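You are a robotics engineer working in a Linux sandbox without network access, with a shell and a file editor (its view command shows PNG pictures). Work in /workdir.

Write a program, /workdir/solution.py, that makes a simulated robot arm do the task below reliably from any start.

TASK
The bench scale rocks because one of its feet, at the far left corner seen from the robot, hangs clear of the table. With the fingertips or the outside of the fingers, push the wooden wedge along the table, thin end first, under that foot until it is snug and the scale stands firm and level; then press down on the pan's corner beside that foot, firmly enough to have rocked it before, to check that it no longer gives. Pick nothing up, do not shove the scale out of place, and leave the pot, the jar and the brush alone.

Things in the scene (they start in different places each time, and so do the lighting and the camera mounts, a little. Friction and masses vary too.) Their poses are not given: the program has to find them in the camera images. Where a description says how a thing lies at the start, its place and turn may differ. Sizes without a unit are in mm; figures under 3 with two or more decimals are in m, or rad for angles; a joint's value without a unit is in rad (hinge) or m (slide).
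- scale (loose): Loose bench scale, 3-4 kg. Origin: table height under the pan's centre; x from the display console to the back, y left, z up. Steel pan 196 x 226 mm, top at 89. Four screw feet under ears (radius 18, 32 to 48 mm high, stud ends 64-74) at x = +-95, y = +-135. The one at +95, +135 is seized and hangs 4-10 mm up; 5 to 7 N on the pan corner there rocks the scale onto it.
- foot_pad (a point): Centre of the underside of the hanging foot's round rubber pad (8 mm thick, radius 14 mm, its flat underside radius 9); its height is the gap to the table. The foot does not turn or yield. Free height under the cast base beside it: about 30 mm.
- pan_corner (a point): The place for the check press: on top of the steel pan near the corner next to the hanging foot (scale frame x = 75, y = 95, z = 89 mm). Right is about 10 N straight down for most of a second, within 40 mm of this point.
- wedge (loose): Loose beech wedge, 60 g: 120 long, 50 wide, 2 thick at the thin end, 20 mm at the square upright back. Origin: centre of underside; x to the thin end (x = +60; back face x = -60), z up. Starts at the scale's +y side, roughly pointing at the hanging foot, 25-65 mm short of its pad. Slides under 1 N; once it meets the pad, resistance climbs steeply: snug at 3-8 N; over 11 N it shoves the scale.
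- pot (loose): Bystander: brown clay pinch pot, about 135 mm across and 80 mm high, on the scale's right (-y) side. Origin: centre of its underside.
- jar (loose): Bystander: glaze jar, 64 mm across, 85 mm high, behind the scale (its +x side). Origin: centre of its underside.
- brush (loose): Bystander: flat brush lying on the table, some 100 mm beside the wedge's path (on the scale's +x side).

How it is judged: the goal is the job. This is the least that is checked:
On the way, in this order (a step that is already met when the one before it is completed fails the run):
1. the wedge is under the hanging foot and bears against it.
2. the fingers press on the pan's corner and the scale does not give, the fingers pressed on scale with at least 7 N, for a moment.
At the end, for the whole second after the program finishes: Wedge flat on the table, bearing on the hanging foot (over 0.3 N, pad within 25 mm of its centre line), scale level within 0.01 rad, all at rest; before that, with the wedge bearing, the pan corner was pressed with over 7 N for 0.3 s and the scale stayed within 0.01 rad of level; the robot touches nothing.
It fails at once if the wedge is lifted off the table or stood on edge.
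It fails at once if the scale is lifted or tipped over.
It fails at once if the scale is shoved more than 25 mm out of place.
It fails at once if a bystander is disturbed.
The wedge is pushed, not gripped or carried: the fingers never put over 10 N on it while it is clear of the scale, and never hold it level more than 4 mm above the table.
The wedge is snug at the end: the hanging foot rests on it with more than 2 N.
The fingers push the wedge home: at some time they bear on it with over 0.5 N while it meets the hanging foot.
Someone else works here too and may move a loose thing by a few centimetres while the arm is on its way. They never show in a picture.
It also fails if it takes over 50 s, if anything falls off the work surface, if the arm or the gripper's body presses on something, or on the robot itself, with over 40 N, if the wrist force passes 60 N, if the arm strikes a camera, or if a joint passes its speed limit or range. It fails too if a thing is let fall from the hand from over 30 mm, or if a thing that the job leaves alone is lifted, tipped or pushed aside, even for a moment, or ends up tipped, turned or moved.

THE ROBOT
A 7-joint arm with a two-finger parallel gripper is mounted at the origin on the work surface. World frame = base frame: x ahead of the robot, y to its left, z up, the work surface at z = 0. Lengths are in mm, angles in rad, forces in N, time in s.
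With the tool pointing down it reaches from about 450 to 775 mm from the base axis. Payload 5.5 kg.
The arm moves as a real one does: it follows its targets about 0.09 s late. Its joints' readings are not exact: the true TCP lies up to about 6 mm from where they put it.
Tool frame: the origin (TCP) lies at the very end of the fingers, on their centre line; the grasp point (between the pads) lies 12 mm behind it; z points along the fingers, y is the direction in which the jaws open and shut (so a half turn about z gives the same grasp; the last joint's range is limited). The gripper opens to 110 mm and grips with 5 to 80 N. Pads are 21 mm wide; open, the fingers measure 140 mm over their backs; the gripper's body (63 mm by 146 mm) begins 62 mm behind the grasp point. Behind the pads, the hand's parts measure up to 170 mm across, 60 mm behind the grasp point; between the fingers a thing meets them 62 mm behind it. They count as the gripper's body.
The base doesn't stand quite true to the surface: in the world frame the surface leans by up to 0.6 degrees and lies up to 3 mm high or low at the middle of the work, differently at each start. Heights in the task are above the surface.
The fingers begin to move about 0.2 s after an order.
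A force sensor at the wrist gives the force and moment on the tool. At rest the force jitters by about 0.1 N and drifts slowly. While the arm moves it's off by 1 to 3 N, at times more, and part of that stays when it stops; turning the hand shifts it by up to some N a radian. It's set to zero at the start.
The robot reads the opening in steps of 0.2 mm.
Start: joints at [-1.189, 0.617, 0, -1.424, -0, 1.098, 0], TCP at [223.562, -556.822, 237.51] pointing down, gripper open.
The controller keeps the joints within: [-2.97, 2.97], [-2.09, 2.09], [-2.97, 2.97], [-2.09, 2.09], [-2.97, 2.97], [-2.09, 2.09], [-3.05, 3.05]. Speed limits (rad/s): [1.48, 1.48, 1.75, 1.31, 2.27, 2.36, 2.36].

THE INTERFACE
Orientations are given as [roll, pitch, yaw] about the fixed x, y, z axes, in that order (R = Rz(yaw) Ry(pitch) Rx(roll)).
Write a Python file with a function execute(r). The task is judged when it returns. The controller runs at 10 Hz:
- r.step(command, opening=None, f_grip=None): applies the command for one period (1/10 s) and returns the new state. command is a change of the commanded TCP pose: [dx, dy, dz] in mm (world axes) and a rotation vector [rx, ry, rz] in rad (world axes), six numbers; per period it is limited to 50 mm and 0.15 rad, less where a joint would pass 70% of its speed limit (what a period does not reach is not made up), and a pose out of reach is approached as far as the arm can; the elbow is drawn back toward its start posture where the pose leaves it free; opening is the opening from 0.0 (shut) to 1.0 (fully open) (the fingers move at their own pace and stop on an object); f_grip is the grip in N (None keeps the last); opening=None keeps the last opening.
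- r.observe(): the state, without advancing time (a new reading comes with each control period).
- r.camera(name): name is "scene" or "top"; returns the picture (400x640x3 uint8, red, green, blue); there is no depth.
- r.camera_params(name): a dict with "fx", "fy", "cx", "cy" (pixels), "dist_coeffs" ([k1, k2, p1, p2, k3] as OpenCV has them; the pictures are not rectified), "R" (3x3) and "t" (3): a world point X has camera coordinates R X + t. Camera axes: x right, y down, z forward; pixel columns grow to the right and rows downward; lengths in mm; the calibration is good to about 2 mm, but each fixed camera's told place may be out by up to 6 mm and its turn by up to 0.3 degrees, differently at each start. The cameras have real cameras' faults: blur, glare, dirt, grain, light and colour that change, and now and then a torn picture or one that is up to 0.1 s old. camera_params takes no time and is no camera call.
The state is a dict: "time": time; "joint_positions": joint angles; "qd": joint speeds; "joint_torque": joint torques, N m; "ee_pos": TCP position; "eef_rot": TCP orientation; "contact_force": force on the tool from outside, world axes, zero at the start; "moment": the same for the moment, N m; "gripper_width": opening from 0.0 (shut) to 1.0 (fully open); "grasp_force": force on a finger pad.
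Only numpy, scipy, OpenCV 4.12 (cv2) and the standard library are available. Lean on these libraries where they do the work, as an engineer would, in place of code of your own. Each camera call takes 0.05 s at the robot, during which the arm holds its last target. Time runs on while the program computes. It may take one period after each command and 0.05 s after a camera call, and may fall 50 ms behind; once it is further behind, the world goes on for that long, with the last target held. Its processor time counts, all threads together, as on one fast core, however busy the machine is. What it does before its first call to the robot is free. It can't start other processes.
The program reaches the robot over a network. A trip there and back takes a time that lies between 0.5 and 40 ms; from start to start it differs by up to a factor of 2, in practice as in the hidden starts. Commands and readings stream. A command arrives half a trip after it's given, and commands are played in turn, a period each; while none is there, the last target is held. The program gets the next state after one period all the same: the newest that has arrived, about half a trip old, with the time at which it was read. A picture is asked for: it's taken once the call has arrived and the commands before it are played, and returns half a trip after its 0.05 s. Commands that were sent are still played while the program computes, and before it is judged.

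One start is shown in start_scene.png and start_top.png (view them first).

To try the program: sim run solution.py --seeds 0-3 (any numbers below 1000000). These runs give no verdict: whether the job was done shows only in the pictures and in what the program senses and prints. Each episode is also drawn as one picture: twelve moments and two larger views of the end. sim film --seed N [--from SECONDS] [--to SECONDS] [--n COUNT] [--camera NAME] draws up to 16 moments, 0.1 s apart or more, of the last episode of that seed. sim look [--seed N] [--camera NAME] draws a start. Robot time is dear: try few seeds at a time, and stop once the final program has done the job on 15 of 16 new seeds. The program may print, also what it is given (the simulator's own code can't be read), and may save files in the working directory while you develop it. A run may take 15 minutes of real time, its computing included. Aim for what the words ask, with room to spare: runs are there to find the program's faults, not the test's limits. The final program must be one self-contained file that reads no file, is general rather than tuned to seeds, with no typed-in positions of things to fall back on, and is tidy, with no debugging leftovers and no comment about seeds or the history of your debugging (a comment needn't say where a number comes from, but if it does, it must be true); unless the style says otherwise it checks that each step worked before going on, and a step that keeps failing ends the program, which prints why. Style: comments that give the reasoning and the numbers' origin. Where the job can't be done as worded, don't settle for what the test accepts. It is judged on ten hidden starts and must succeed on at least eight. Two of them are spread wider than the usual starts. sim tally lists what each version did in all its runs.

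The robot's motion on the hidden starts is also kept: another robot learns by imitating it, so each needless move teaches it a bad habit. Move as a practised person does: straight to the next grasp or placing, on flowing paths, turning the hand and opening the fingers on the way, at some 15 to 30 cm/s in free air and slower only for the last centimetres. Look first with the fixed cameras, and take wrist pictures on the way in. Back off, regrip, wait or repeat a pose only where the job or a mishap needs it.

View /workdir/start_scene.png

View /workdir/start_top.png

```bash
cd /workdir; ls -la; sim --help; sim run --help; sim look --help; sim film --help; nproc; python3 -V
```

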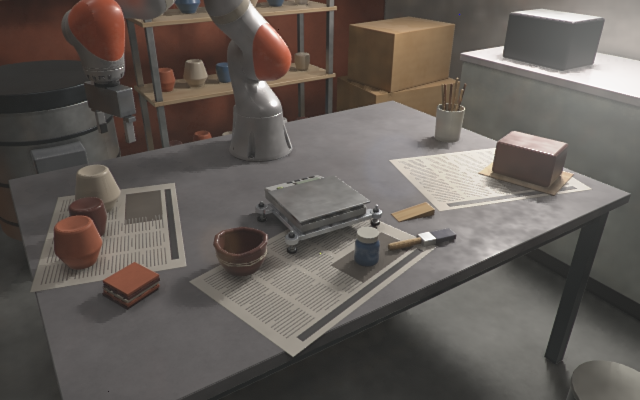

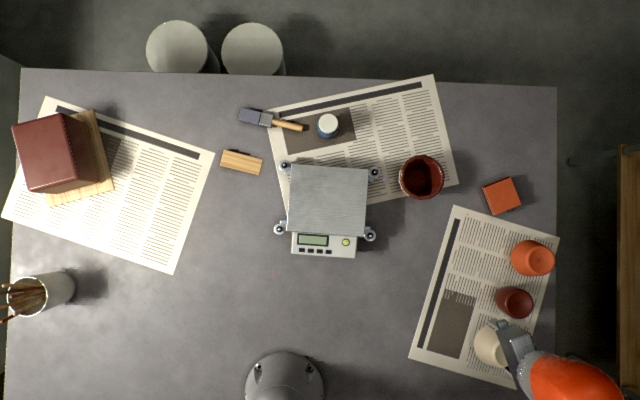

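```text
total 648
drwxr-xr-x  3 agent agent   4096 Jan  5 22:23 .
drwxr-xr-x 23 root  root    4096 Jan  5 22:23 ..
drwxr-xr-x  2 agent agent   4096 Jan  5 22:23 pics
-rw-r--r--  1 agent agent 285712 Jan  1  1970 start_scene.png
-rw-r--r--  1 agent agent 364340 Jan  1  1970 start_top.png
usage: sim [-h] {run,look,film,tally} ...

positional arguments:
  {run,look,film,tally}

options:
  -h, --help            show this help message and exit
usage: sim run [-h] [--seeds SEEDS] [--film] program

positional arguments:
  program

options:
  -h, --help     show this help message and exit
  --seeds SEEDS
  --film
usage: sim look [-h] [--seed SEED] [--camera CAMERA]

options:
  -h, --help       show this help message and exit
  --seed SEED
  --camera CAMERA
usage: sim film [-h] [--seed SEED] [--from START] [--to STOP] [--n N]
                [--camera CAMERA]

options:
  -h, --help       show this help message and exit
  --seed SEED
  --from START
  --to STOP
  --n N
  --camera CAMERA
4
Python 3.13.15
```

```bash
cd /workdir; mkdir -p data; cat > grab.py <<'E'
import numpy as np, pickle, os, time
def execute(r):
    d={'s':r.observe()}
    for n in ('top','scene'):
        d[n]=[r.camera(n) for _ in range(4)]
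        d[n+'_p']=r.camera_params(n)
    print(d['s'],d['top_p'],d['scene_p'], r.observe()['time'])
    f='data/g_%d.pkl'%(time.time_ns())
    print(f, os.getcwd())
    pickle.dump(d,open(f,'wb'))
E
sim run grab.py --seeds 0-3; ls data pics; sim look --seed 5 --camera top
```

```text
seed 0: ran (1.86 s)
  peaks (forces smoothed over 0.04 s; joint_speed as a share of its limit): {'wrist_N': 0.03, 'joint_speed': 0.0}
  printed:
    {'time': 0.0, 'joint_positions': array([-1.18900383e+00,  6.17298086e-01,  7.34041033e-06, -1.42439816e+00,
           -7.67813802e-09,  1.09828824e+00,  7.26383164e-06]), 'qd': array([-0.00208051, -0.00087284, -0.00178588,  0.00029235,  0.00097273,
            0.00381516,  0.0003112 ]), 'joint_torque': array([-1.12289538e-01, -6.01343633e+01, -5.33439568e-01,  2.48704298e+01,
           -6.37690760e-01, -3.30390647e-02,  6.89671696e-03]), 'ee_pos': array([ 223.56582104, -556.82559333,  237.51205462]), 'eef_rot': array([3.14158840e+00, 1.60816845e-03, 1.95258754e+00]), 'contact_force': array([0., 0., 0.]), 'moment': array([-0.00420606, -0.00272063, -0.00632658]), 'grasp_force': 0.0, 'gripper_width': 1.000180995475113} {'fx': 391.65, 'fy': 391.16, 'cx': 327.07, 'cy': 201.83, 'dist_coeffs': array([-0.05285,  0.06207,  0.00023,  0.00036, -0.02104]), 'R': array([[-0.00735654, -0.99996725, -0.00337203],
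           [-0.99811681,  0.00754821, -0.06087574],
           [ 0.0608992 ,  0.00291784, -0.99813966]]), 't': array([-106.28793174,  600.00856924, 1187.20946915])} {'fx': 508.73333333333335, 'fy': 508.5, 'cx': 319.14444444444445, 'cy': 198.42222222222222, 'dist_coeffs': array([0., 0., 0., 0., 0.]), 'R': array([[ 0.56088999,  0.82785152,  0.0080173 ],
           [ 0.40098469, -0.2631793 , -0.87746677],
           [-0.72430221,  0.49537715, -0.47957042]]), 't': array([-249.21436266, -188.30074709, 1955.63240323])} 0.55
    data/g_1799187820830846094.pkl /workdir
seed 1: ran (1.84 s)
  peaks (forces smoothed over 0.04 s; joint_speed as a share of its limit): {'wrist_N': 0.03, 'joint_speed': 0.0}
  printed:
    {'time': 0.0, 'joint_positions': array([-1.18899920e+00,  6.17302305e-01,  1.04598838e-06, -1.42440281e+00,
            1.23728871e-06,  1.09830032e+00, -1.94833919e-06]), 'qd': array([-1.72482720e-03,  3.78170782e-05,  1.82636355e-03,  2.58309710e-03,
            1.41248487e-03,  2.97172841e-03,  6.04966428e-04]), 'joint_torque': array([ 4.80097946e-01, -6.02150181e+01, -2.43956288e-01,  2.48372776e+01,
           -6.00513604e-01, -2.10120294e-02,  6.84027340e-03]), 'ee_pos': array([ 223.56314255, -556.82009075,  237.50785711]), 'eef_rot': array([3.14159095e+00, 1.58721790e-03, 1.95259569e+00]), 'contact_force': array([0., 0., 0.]), 'moment': array([ 0.00624313, -0.01428399,  0.00422606]), 'grasp_force': 0.0, 'gripper_width': 1.000180995475113} {'fx': 391.65, 'fy': 391.16, 'cx': 327.07, 'cy': 201.83, 'dist_coeffs': array([-0.05285,  0.06207,  0.00023,  0.00036, -0.02104]), 'R': array([[-2.01695907e-02, -9.99795577e-01, -1.41151736e-03],
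           [-9.97821965e-01,  2.02184224e-02, -6.27896563e-02],
           [ 6.28053593e-02,  1.42001362e-04, -9.98025785e-01]]), 't': array([ -84.00303309,  597.03186645, 1205.1025639 ])} {'fx': 508.73333333333335, 'fy': 508.5, 'cx': 319.14444444444445, 'cy': 198.42222222222222, 'dist_coeffs': array([0., 0., 0., 0., 0.]), 'R': array([[ 0.57286882,  0.81963973,  0.00346931],
           [ 0.37500578, -0.25833349, -0.89030021],
           [-0.72882919,  0.51132624, -0.45536084]]), 't': array([-263.06746159, -179.98329381, 1951.46321117])} 0.5333
    data/g_1799187820775498304.pkl /workdir
seed 2: ran (1.92 s)
  peaks (forces smoothed over 0.04 s; joint_speed as a share of its limit): {'wrist_N': 0.04, 'joint_speed': 0.0}
  printed:
    {'time': 0.0, 'joint_positions': array([-1.18899313e+00,  6.17302433e-01,  3.80810416e-06, -1.42439852e+00,
           -3.75545831e-06,  1.09830409e+00,  1.21360727e-06]), 'qd': array([ 0.00132213,  0.00071822,  0.00127677, -0.00157972,  0.00110927,
            0.00103657,  0.00024707]), 'joint_torque': array([-2.51852572e-01, -6.01159274e+01, -6.08347239e-01,  2.48781314e+01,
           -6.42409451e-01, -3.42662743e-02, -1.26298988e-03]), 'ee_pos': array([ 223.56713186, -556.81946851,  237.5093095 ]), 'eef_rot': array([-3.14159151e+00,  1.58760589e-03,  1.95260312e+00]), 'contact_force': array([0., 0., 0.]), 'moment': array([ 0.00157231,  0.00820284, -0.00446758]), 'grasp_force': 0.0, 'gripper_width': 1.000180995475113} {'fx': 391.65, 'fy': 391.16, 'cx': 327.07, 'cy': 201.83, 'dist_coeffs': array([-0.05285,  0.06207,  0.00023,  0.00036, -0.02104]), 'R': array([[ 0.01456792, -0.99971845,  0.0187293 ],
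           [-0.99755484, -0.01581176, -0.06807588],
           [ 0.06835286, -0.01769178, -0.99750433]]), 't': array([-119.40376137,  599.36086288, 1204.26785038])} {'fx': 508.73333333333335, 'fy': 508.5, 'cx': 319.14444444444445, 'cy': 198.42222222222222, 'dist_coeffs': array([0., 0., 0., 0., 0.]), 'R': array([[ 0.5583891 ,  0.82945343, -0.01444354],
           [ 0.38984378, -0.27773225, -0.87800149],
           [-0.73227279,  0.48463574, -0.47843993]]), 't': array([-240.94559733, -201.42075396, 1961.73222082])} 0.6083
    data/g_1799187820753470308.pkl /workdir
seed 3: ran (1.87 s)
  peaks (forces smoothed over 0.04 s; joint_speed as a share of its limit): {'wrist_N': 0.04, 'joint_speed': 0.0}
  printed:
    {'time': 0.0, 'joint_positions': array([-1.18899744e+00,  6.17301630e-01, -8.16034578e-07, -1.42439899e+00,
            7.57355067e-06,  1.09829798e+00,  2.44742261e-06]), 'qd': array([ 9.54611949e-05,  1.29565945e-03, -1.70939461e-04, -1.34531244e-03,
           -2.46829949e-04, -1.76214855e-03,  2.97822406e-04]), 'joint_torque': array([-6.08371558e-01, -6.03444592e+01, -7.87073298e-01,  2.47635135e+01,
           -6.59140414e-01, -6.99011921e-03,  8.49216186e-03]), 'ee_pos': array([ 223.56557933, -556.8218294 ,  237.50962572]), 'eef_rot': array([3.14158637e+00, 1.59405063e-03, 1.95258865e+00]), 'contact_force': array([0., 0., 0.]), 'moment': array([-0.00415507, -0.0057763 , -0.00883297]), 'grasp_force': 0.0, 'gripper_width': 1.000180995475113} {'fx': 391.65, 'fy': 391.16, 'cx': 327.07, 'cy': 201.83, 'dist_coeffs': array([-0.05285,  0.06207,  0.00023,  0.00036, -0.02104]), 'R': array([[ 0.02352568, -0.99965275, -0.01187109],
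           [-0.9986534 , -0.02294965, -0.04652627],
           [ 0.04623767,  0.01294967, -0.99884653]]), 't': array([ -97.78138359,  575.0114886 , 1218.6772527 ])} {'fx': 508.73333333333335, 'fy': 508.5, 'cx': 319.14444444444445, 'cy': 198.42222222222222, 'dist_coeffs': array([0., 0., 0., 0., 0.]), 'R': array([[ 0.5585548 ,  0.82946505,  0.00206654],
           [ 0.40587484, -0.27113825, -0.87278272],
           [-0.72338244,  0.48833573, -0.48810456]]), 't': array([-239.55732357, -217.40997127, 1963.69327239])} 0.5667
    data/g_1799187820977224948.pkl /workdir
4 run
data:
g_1799187820753470308.pkl
g_1799187820775498304.pkl
g_1799187820830846094.pkl
g_1799187820977224948.pkl

pics:
picture: /workdir/pics/look_1.png
```

```bash
cd /workdir; mv data/g_1799187820830846094.pkl data/s0.pkl; mv data/g_1799187820775498304.pkl data/s1.pkl; mv data/g_1799187820753470308.pkl data/s2.pkl; mv data/g_1799187820977224948.pkl data/s3.pkl
sed -i '/print(d/d' grab.py
sim run grab.py --seeds 4-19 > o.txt; awk '/^seed/{s=$2; sub(":","",s)} /data\/g_/{system("mv "$1" data/s"s".pkl")}' o.txt; ls data
cat > mont.py <<'E'
import pickle,cv2,numpy as np
T=[];S=[]
for i in range(20):
    d=pickle.load(open(f'data/s{i}.pkl','rb'))
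    T.append(cv2.resize(d['top'][0][70:300,150:470],None,fx=1.25,fy=1.25,interpolation=cv2.INTER_CUBIC)); S.append(cv2.resize(d['scene'][0][120:320,190:510],None,fx=1.25,fy=1.25,interpolation=cv2.INTER_CUBIC))
for n,L in(('T',T),('S',S)):
    cv2.imwrite(f'pics/m{n}.png',np.vstack([np.hstack(L[i:i+4]) for i in range(0,20,4)])[...,::-1])
d=pickle.load(open(f'data/s0.pkl','rb'))
a=np.mean(d['top'],0).astype('u1');b=np.mean(d['scene'],0).astype('u1')
cv2.imwrite('pics/z.png',np.vstack([cv2.resize(a[110:280,180:440],None,fx=5,fy=5,interpolation=cv2.INTER_CUBIC),cv2.resize(b[150:290,220:480],None,fx=5,fy=5,interpolation=cv2.INTER_CUBIC)])[...,::-1])
E
python3 mont.py
```

View /workdir/pics/mT.png

View /workdir/pics/mS.png

View /workdir/pics/z.png

```text
s0.pkl
s1.pkl
s10.pkl
s11.pkl
s12.pkl
s13.pkl
s14.pkl
s15.pkl
s16.pkl
s17.pkl
s18.pkl
s19.pkl
s2.pkl
s3.pkl
s4.pkl
s5.pkl
s6.pkl
s7.pkl
s8.pkl
s9.pkl
```

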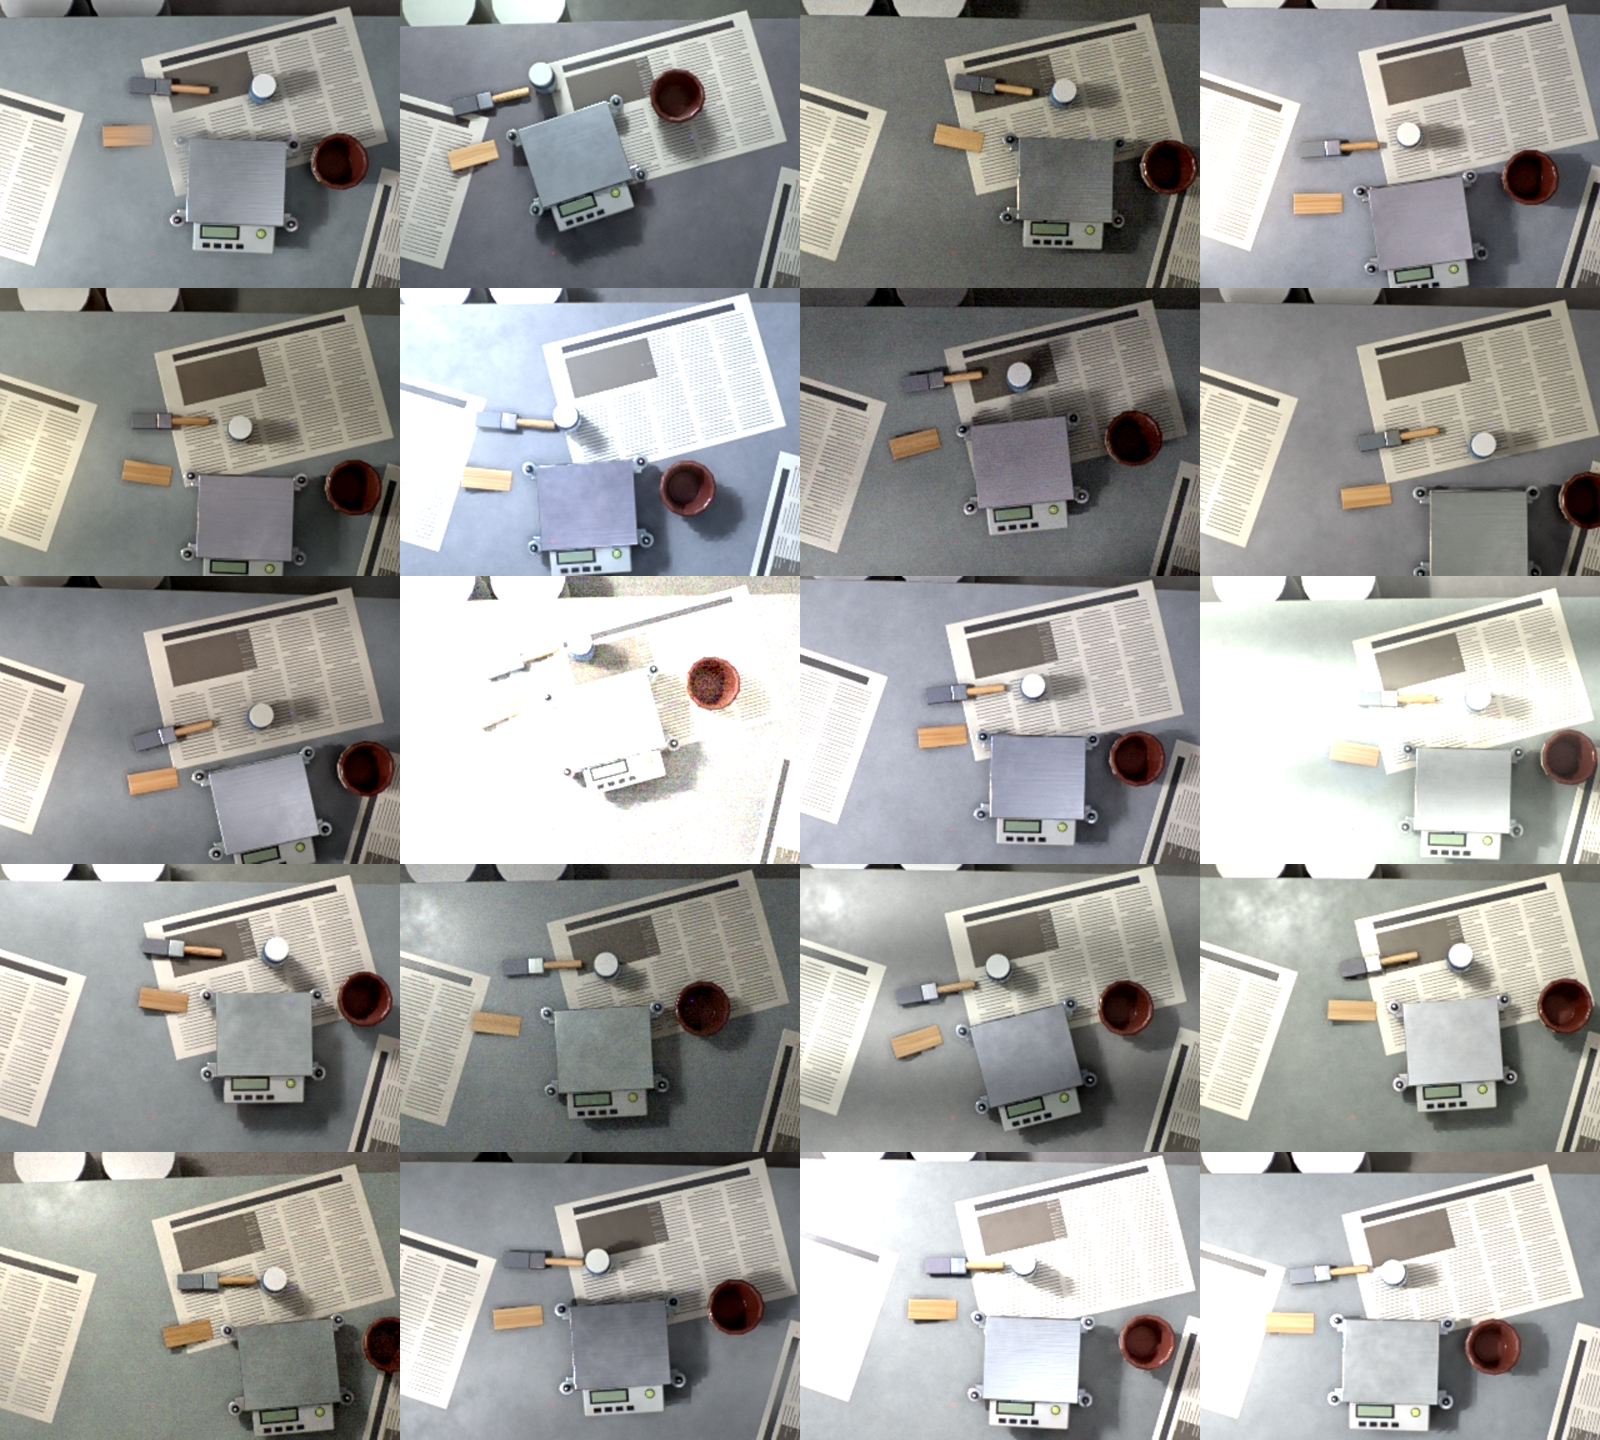

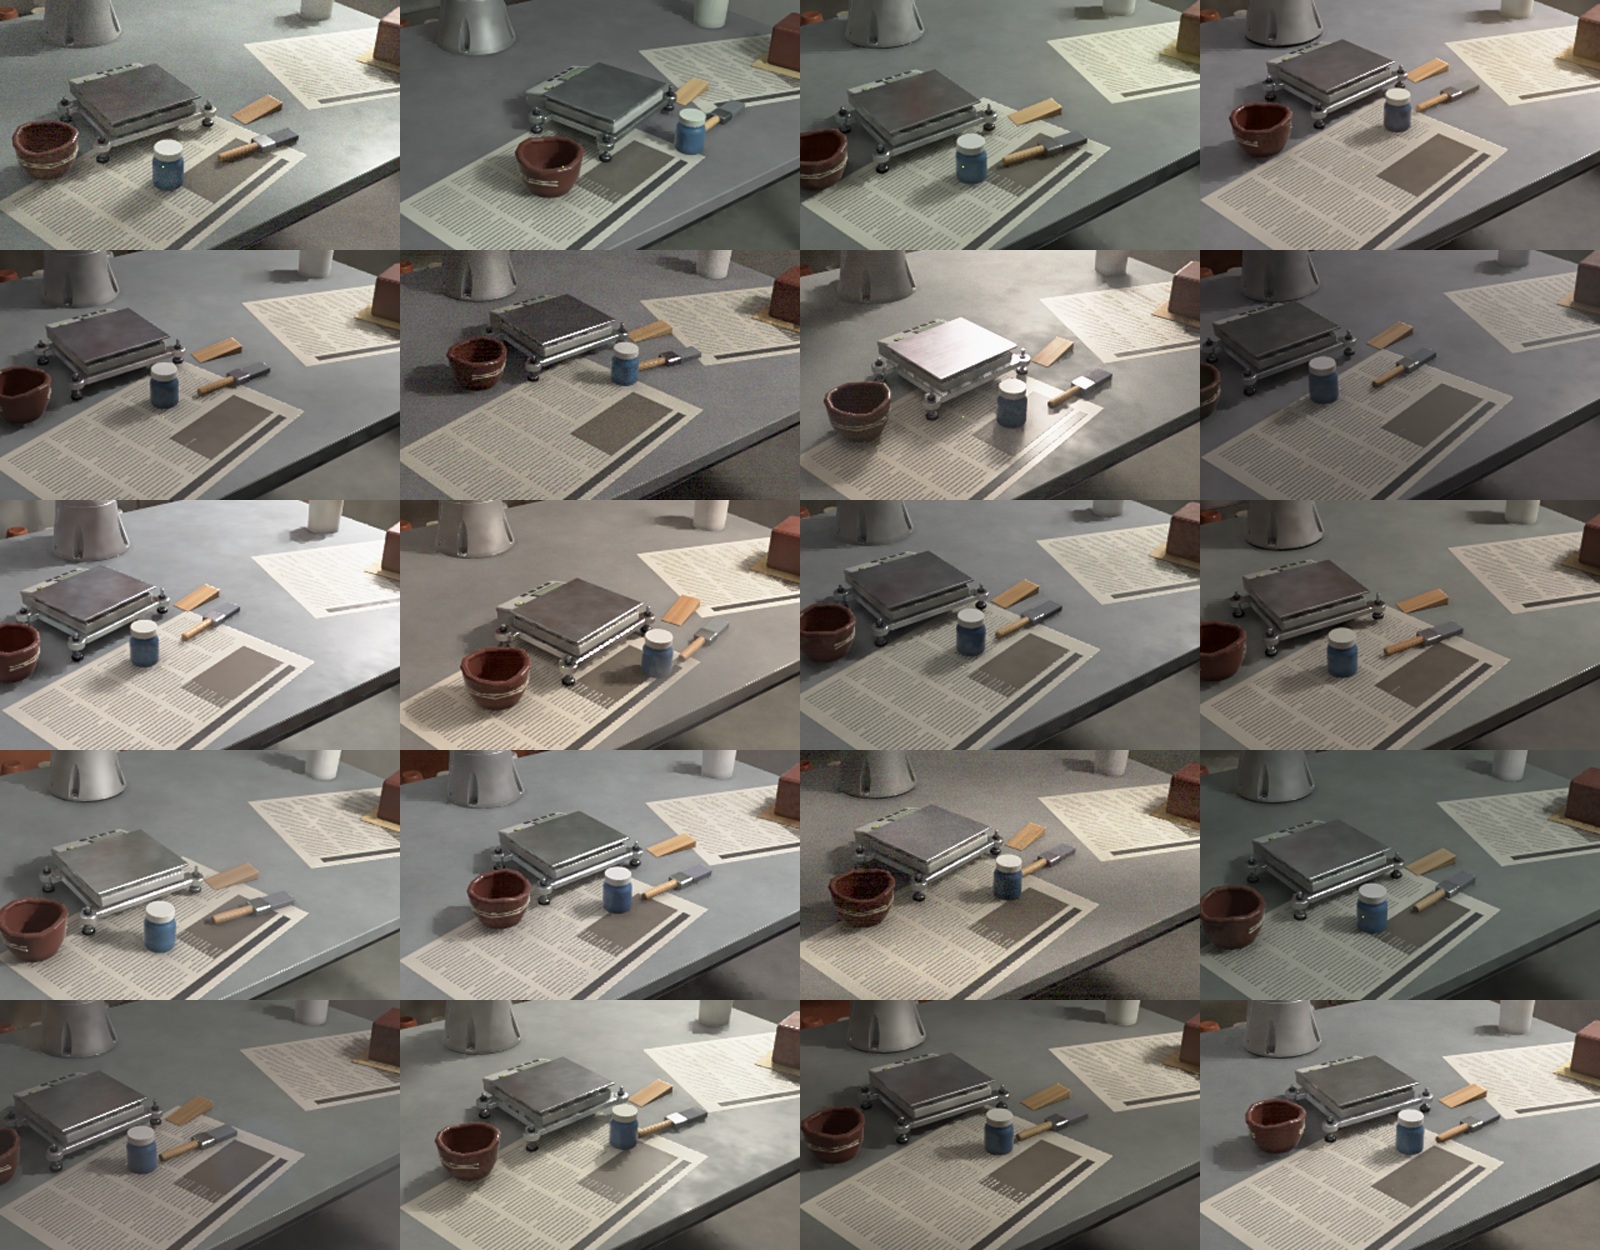

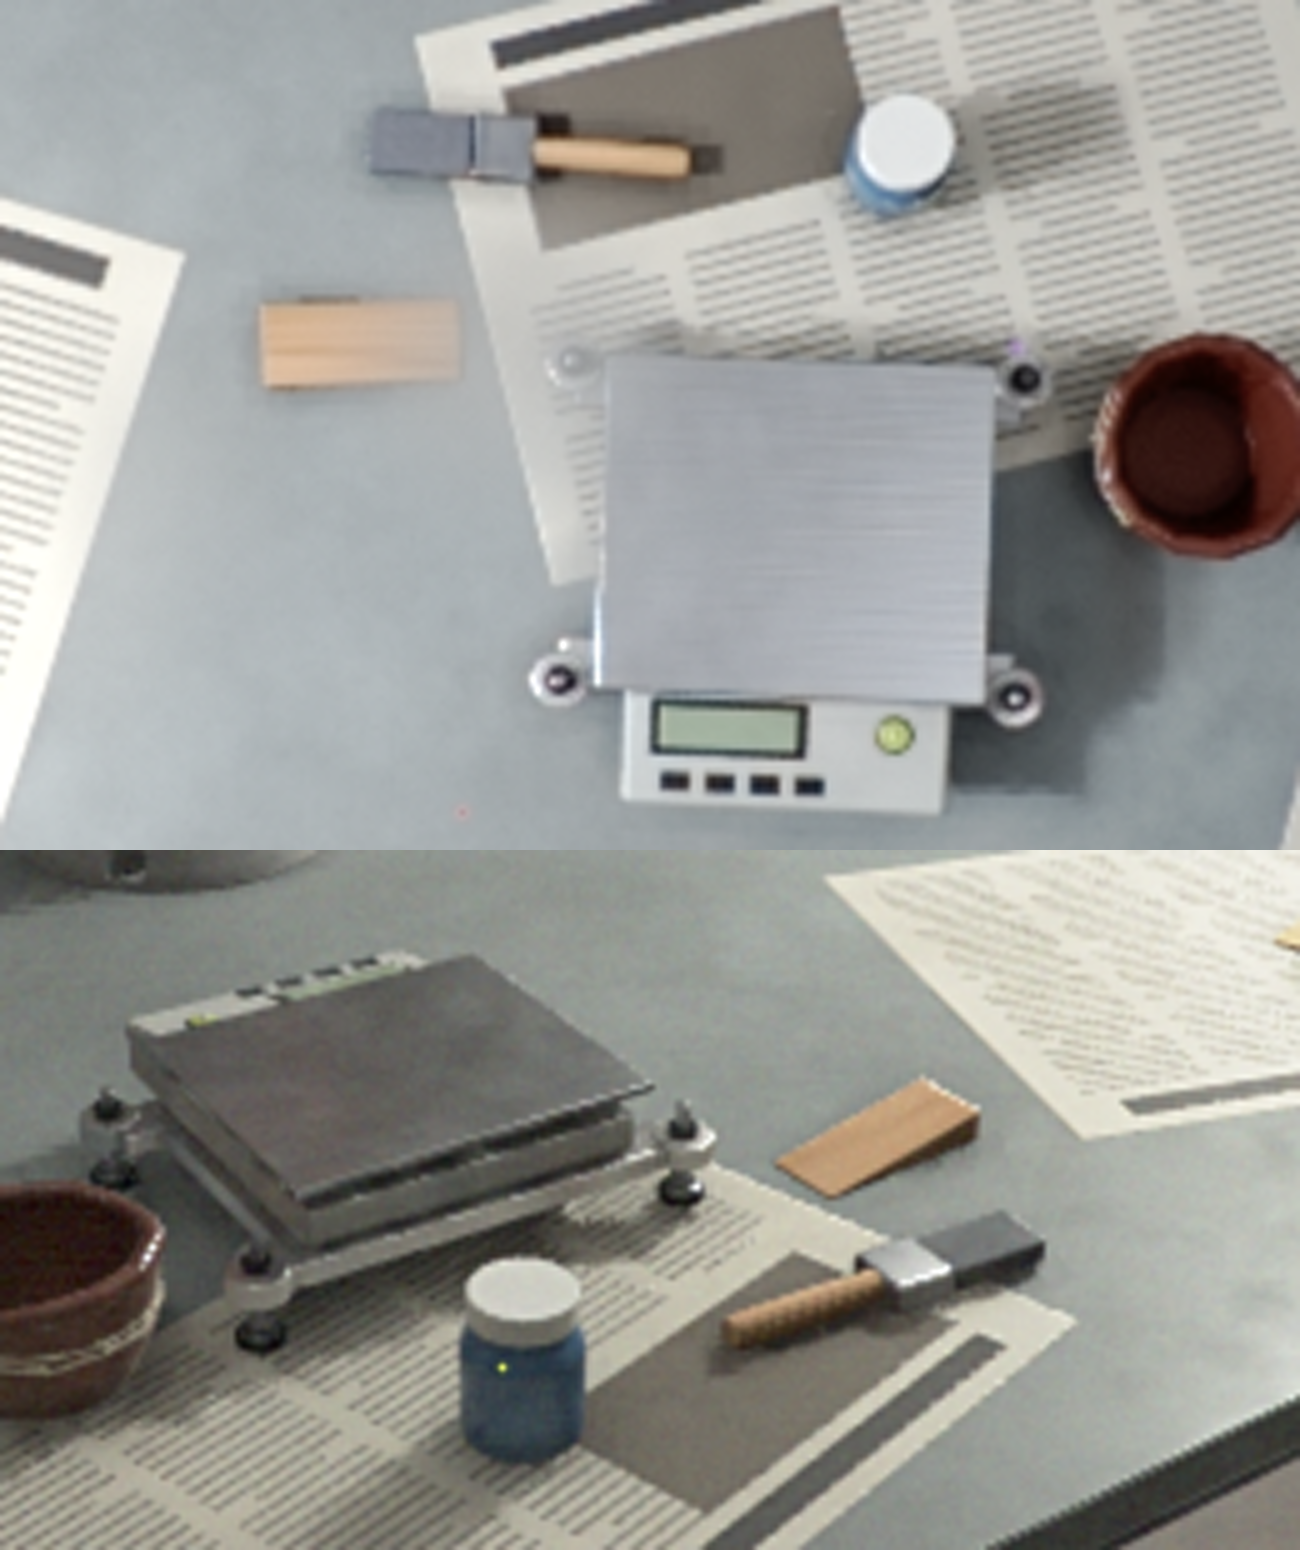

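```bash
cd /workdir; cat > r.py <<'E'
import pickle,cv2,numpy as np
def rect(d,n,z,x0,x1,y0,y1,s,k=None):
    p=d[n+'_p'];X,Y=np.meshgrid(np.arange(x1,x0,-s),np.arange(y1,y0,-s),indexing='ij')
    P=np.stack([X,Y,X*0+z],-1).reshape(-1,3).astype(float)
    K=np.array([[p['fx'],0,p['cx']],[0,p['fy'],p['cy']],[0,0,1]])
    uv=cv2.projectPoints(P,cv2.Rodrigues(p['R'])[0],p['t'],K,p['dist_coeffs'])[0].reshape(*X.shape,2).astype('f4')
    return cv2.remap(np.mean(d[n],0).astype('u1'),uv,None,cv2.INTER_CUBIC)
L=lambda i:pickle.load(open(f'data/s{i}.pkl','rb'))
d=L(12)
cv2.imwrite('pics/a.png',np.hstack([rect(d,'top',70,400,800,-320,80,.5),rect(d,'scene',89,400,800,-320,80,.5)])[...,::-1])
cv2.imwrite('pics/b.png',np.vstack([np.hstack([f[50:330,120:520] for f in L(i)['top']]) for i in (9,11,0,16)])[...,::-1])
for i in range(20):
    d=L(i);print(i,[[int(f.mean()) for f in d[n]] for n in('top','scene')],[(-d[n]['R'].T@d[n]['t']).round() for n in('top_p','scene_p')])
E
python3 r.py
```

View /workdir/pics/a.png

View /workdir/pics/b.png

```text
0 [[112, 110, 202, 110], [103, 100, 100, 103]] [array([ 526., -114., 1221.]), array([1632., -812.,  775.])]
1 [[101, 94, 115, 164], [86, 87, 86, 86]] [array([ 518.,  -96., 1240.]), array([1640., -829.,  729.])]
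2 [[85, 87, 103, 64], [92, 96, 94, 93]] [array([ 517.,  -89., 1244.]), array([1650., -807.,  758.])]
3 [[118, 83, 98, 159], [96, 98, 97, 97]] [array([ 520., -100., 1243.]), array([1643., -819.,  769.])]
4 [[90, 145, 70, 92], [87, 87, 89, 87]] [array([ 516., -108., 1246.]), array([1652., -791.,  761.])]
5 [[161, 124, 162, 135], [82, 81, 81, 81]] [array([ 518.,  -96., 1230.]), array([1638., -826.,  755.])]
6 [[73, 107, 111, 86], [94, 95, 96, 95]] [array([ 554., -113., 1236.]), array([1639., -815.,  762.])]
7 [[102, 102, 102, 102], [61, 62, 62, 62]] [array([ 499., -116., 1225.]), array([1622., -831.,  737.])]
8 [[102, 72, 66, 85], [115, 115, 116, 117]] [array([ 544.,  -87., 1235.]), array([1667., -808.,  733.])]
9 [[218, 172, 172, 176], [102, 102, 101, 101]] [array([ 527.,  -93., 1244.]), array([1644., -798.,  743.])]
10 [[130, 116, 127, 183], [83, 85, 83, 81]] [array([ 553., -111., 1252.]), array([1640., -806.,  752.])]
11 [[180, 186, 191, 184], [72, 72, 70, 73]] [array([ 510., -101., 1247.]), array([1623., -789.,  765.])]
12 [[125, 149, 116, 125], [110, 110, 109, 109]] [array([ 520.,  -84., 1234.]), array([1633., -798.,  783.])]
13 [[87, 86, 126, 97], [104, 104, 105, 104]] [array([ 550., -103., 1247.]), array([1660., -809.,  758.])]
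14 [[109, 99, 78, 112], [87, 89, 88, 88]] [array([ 534.,  -93., 1237.]), array([1647., -815.,  763.])]
15 [[129, 102, 94, 111], [69, 69, 69, 69]] [array([ 513., -102., 1242.]), array([1632., -838.,  741.])]
16 [[110, 133, 74, 110], [82, 83, 82, 83]] [array([ 521., -114., 1245.]), array([1657., -808.,  753.])]
17 [[109, 106, 95, 108], [100, 99, 100, 99]] [array([ 543.,  -95., 1231.]), array([1643., -829.,  759.])]
18 [[165, 165, 177, 164], [73, 72, 73, 72]] [array([ 518., -116., 1244.]), array([1638., -805.,  752.])]
19 [[154, 82, 86, 127], [100, 99, 98, 100]] [array([ 535., -111., 1238.]), array([1656., -818.,  754.])]
```

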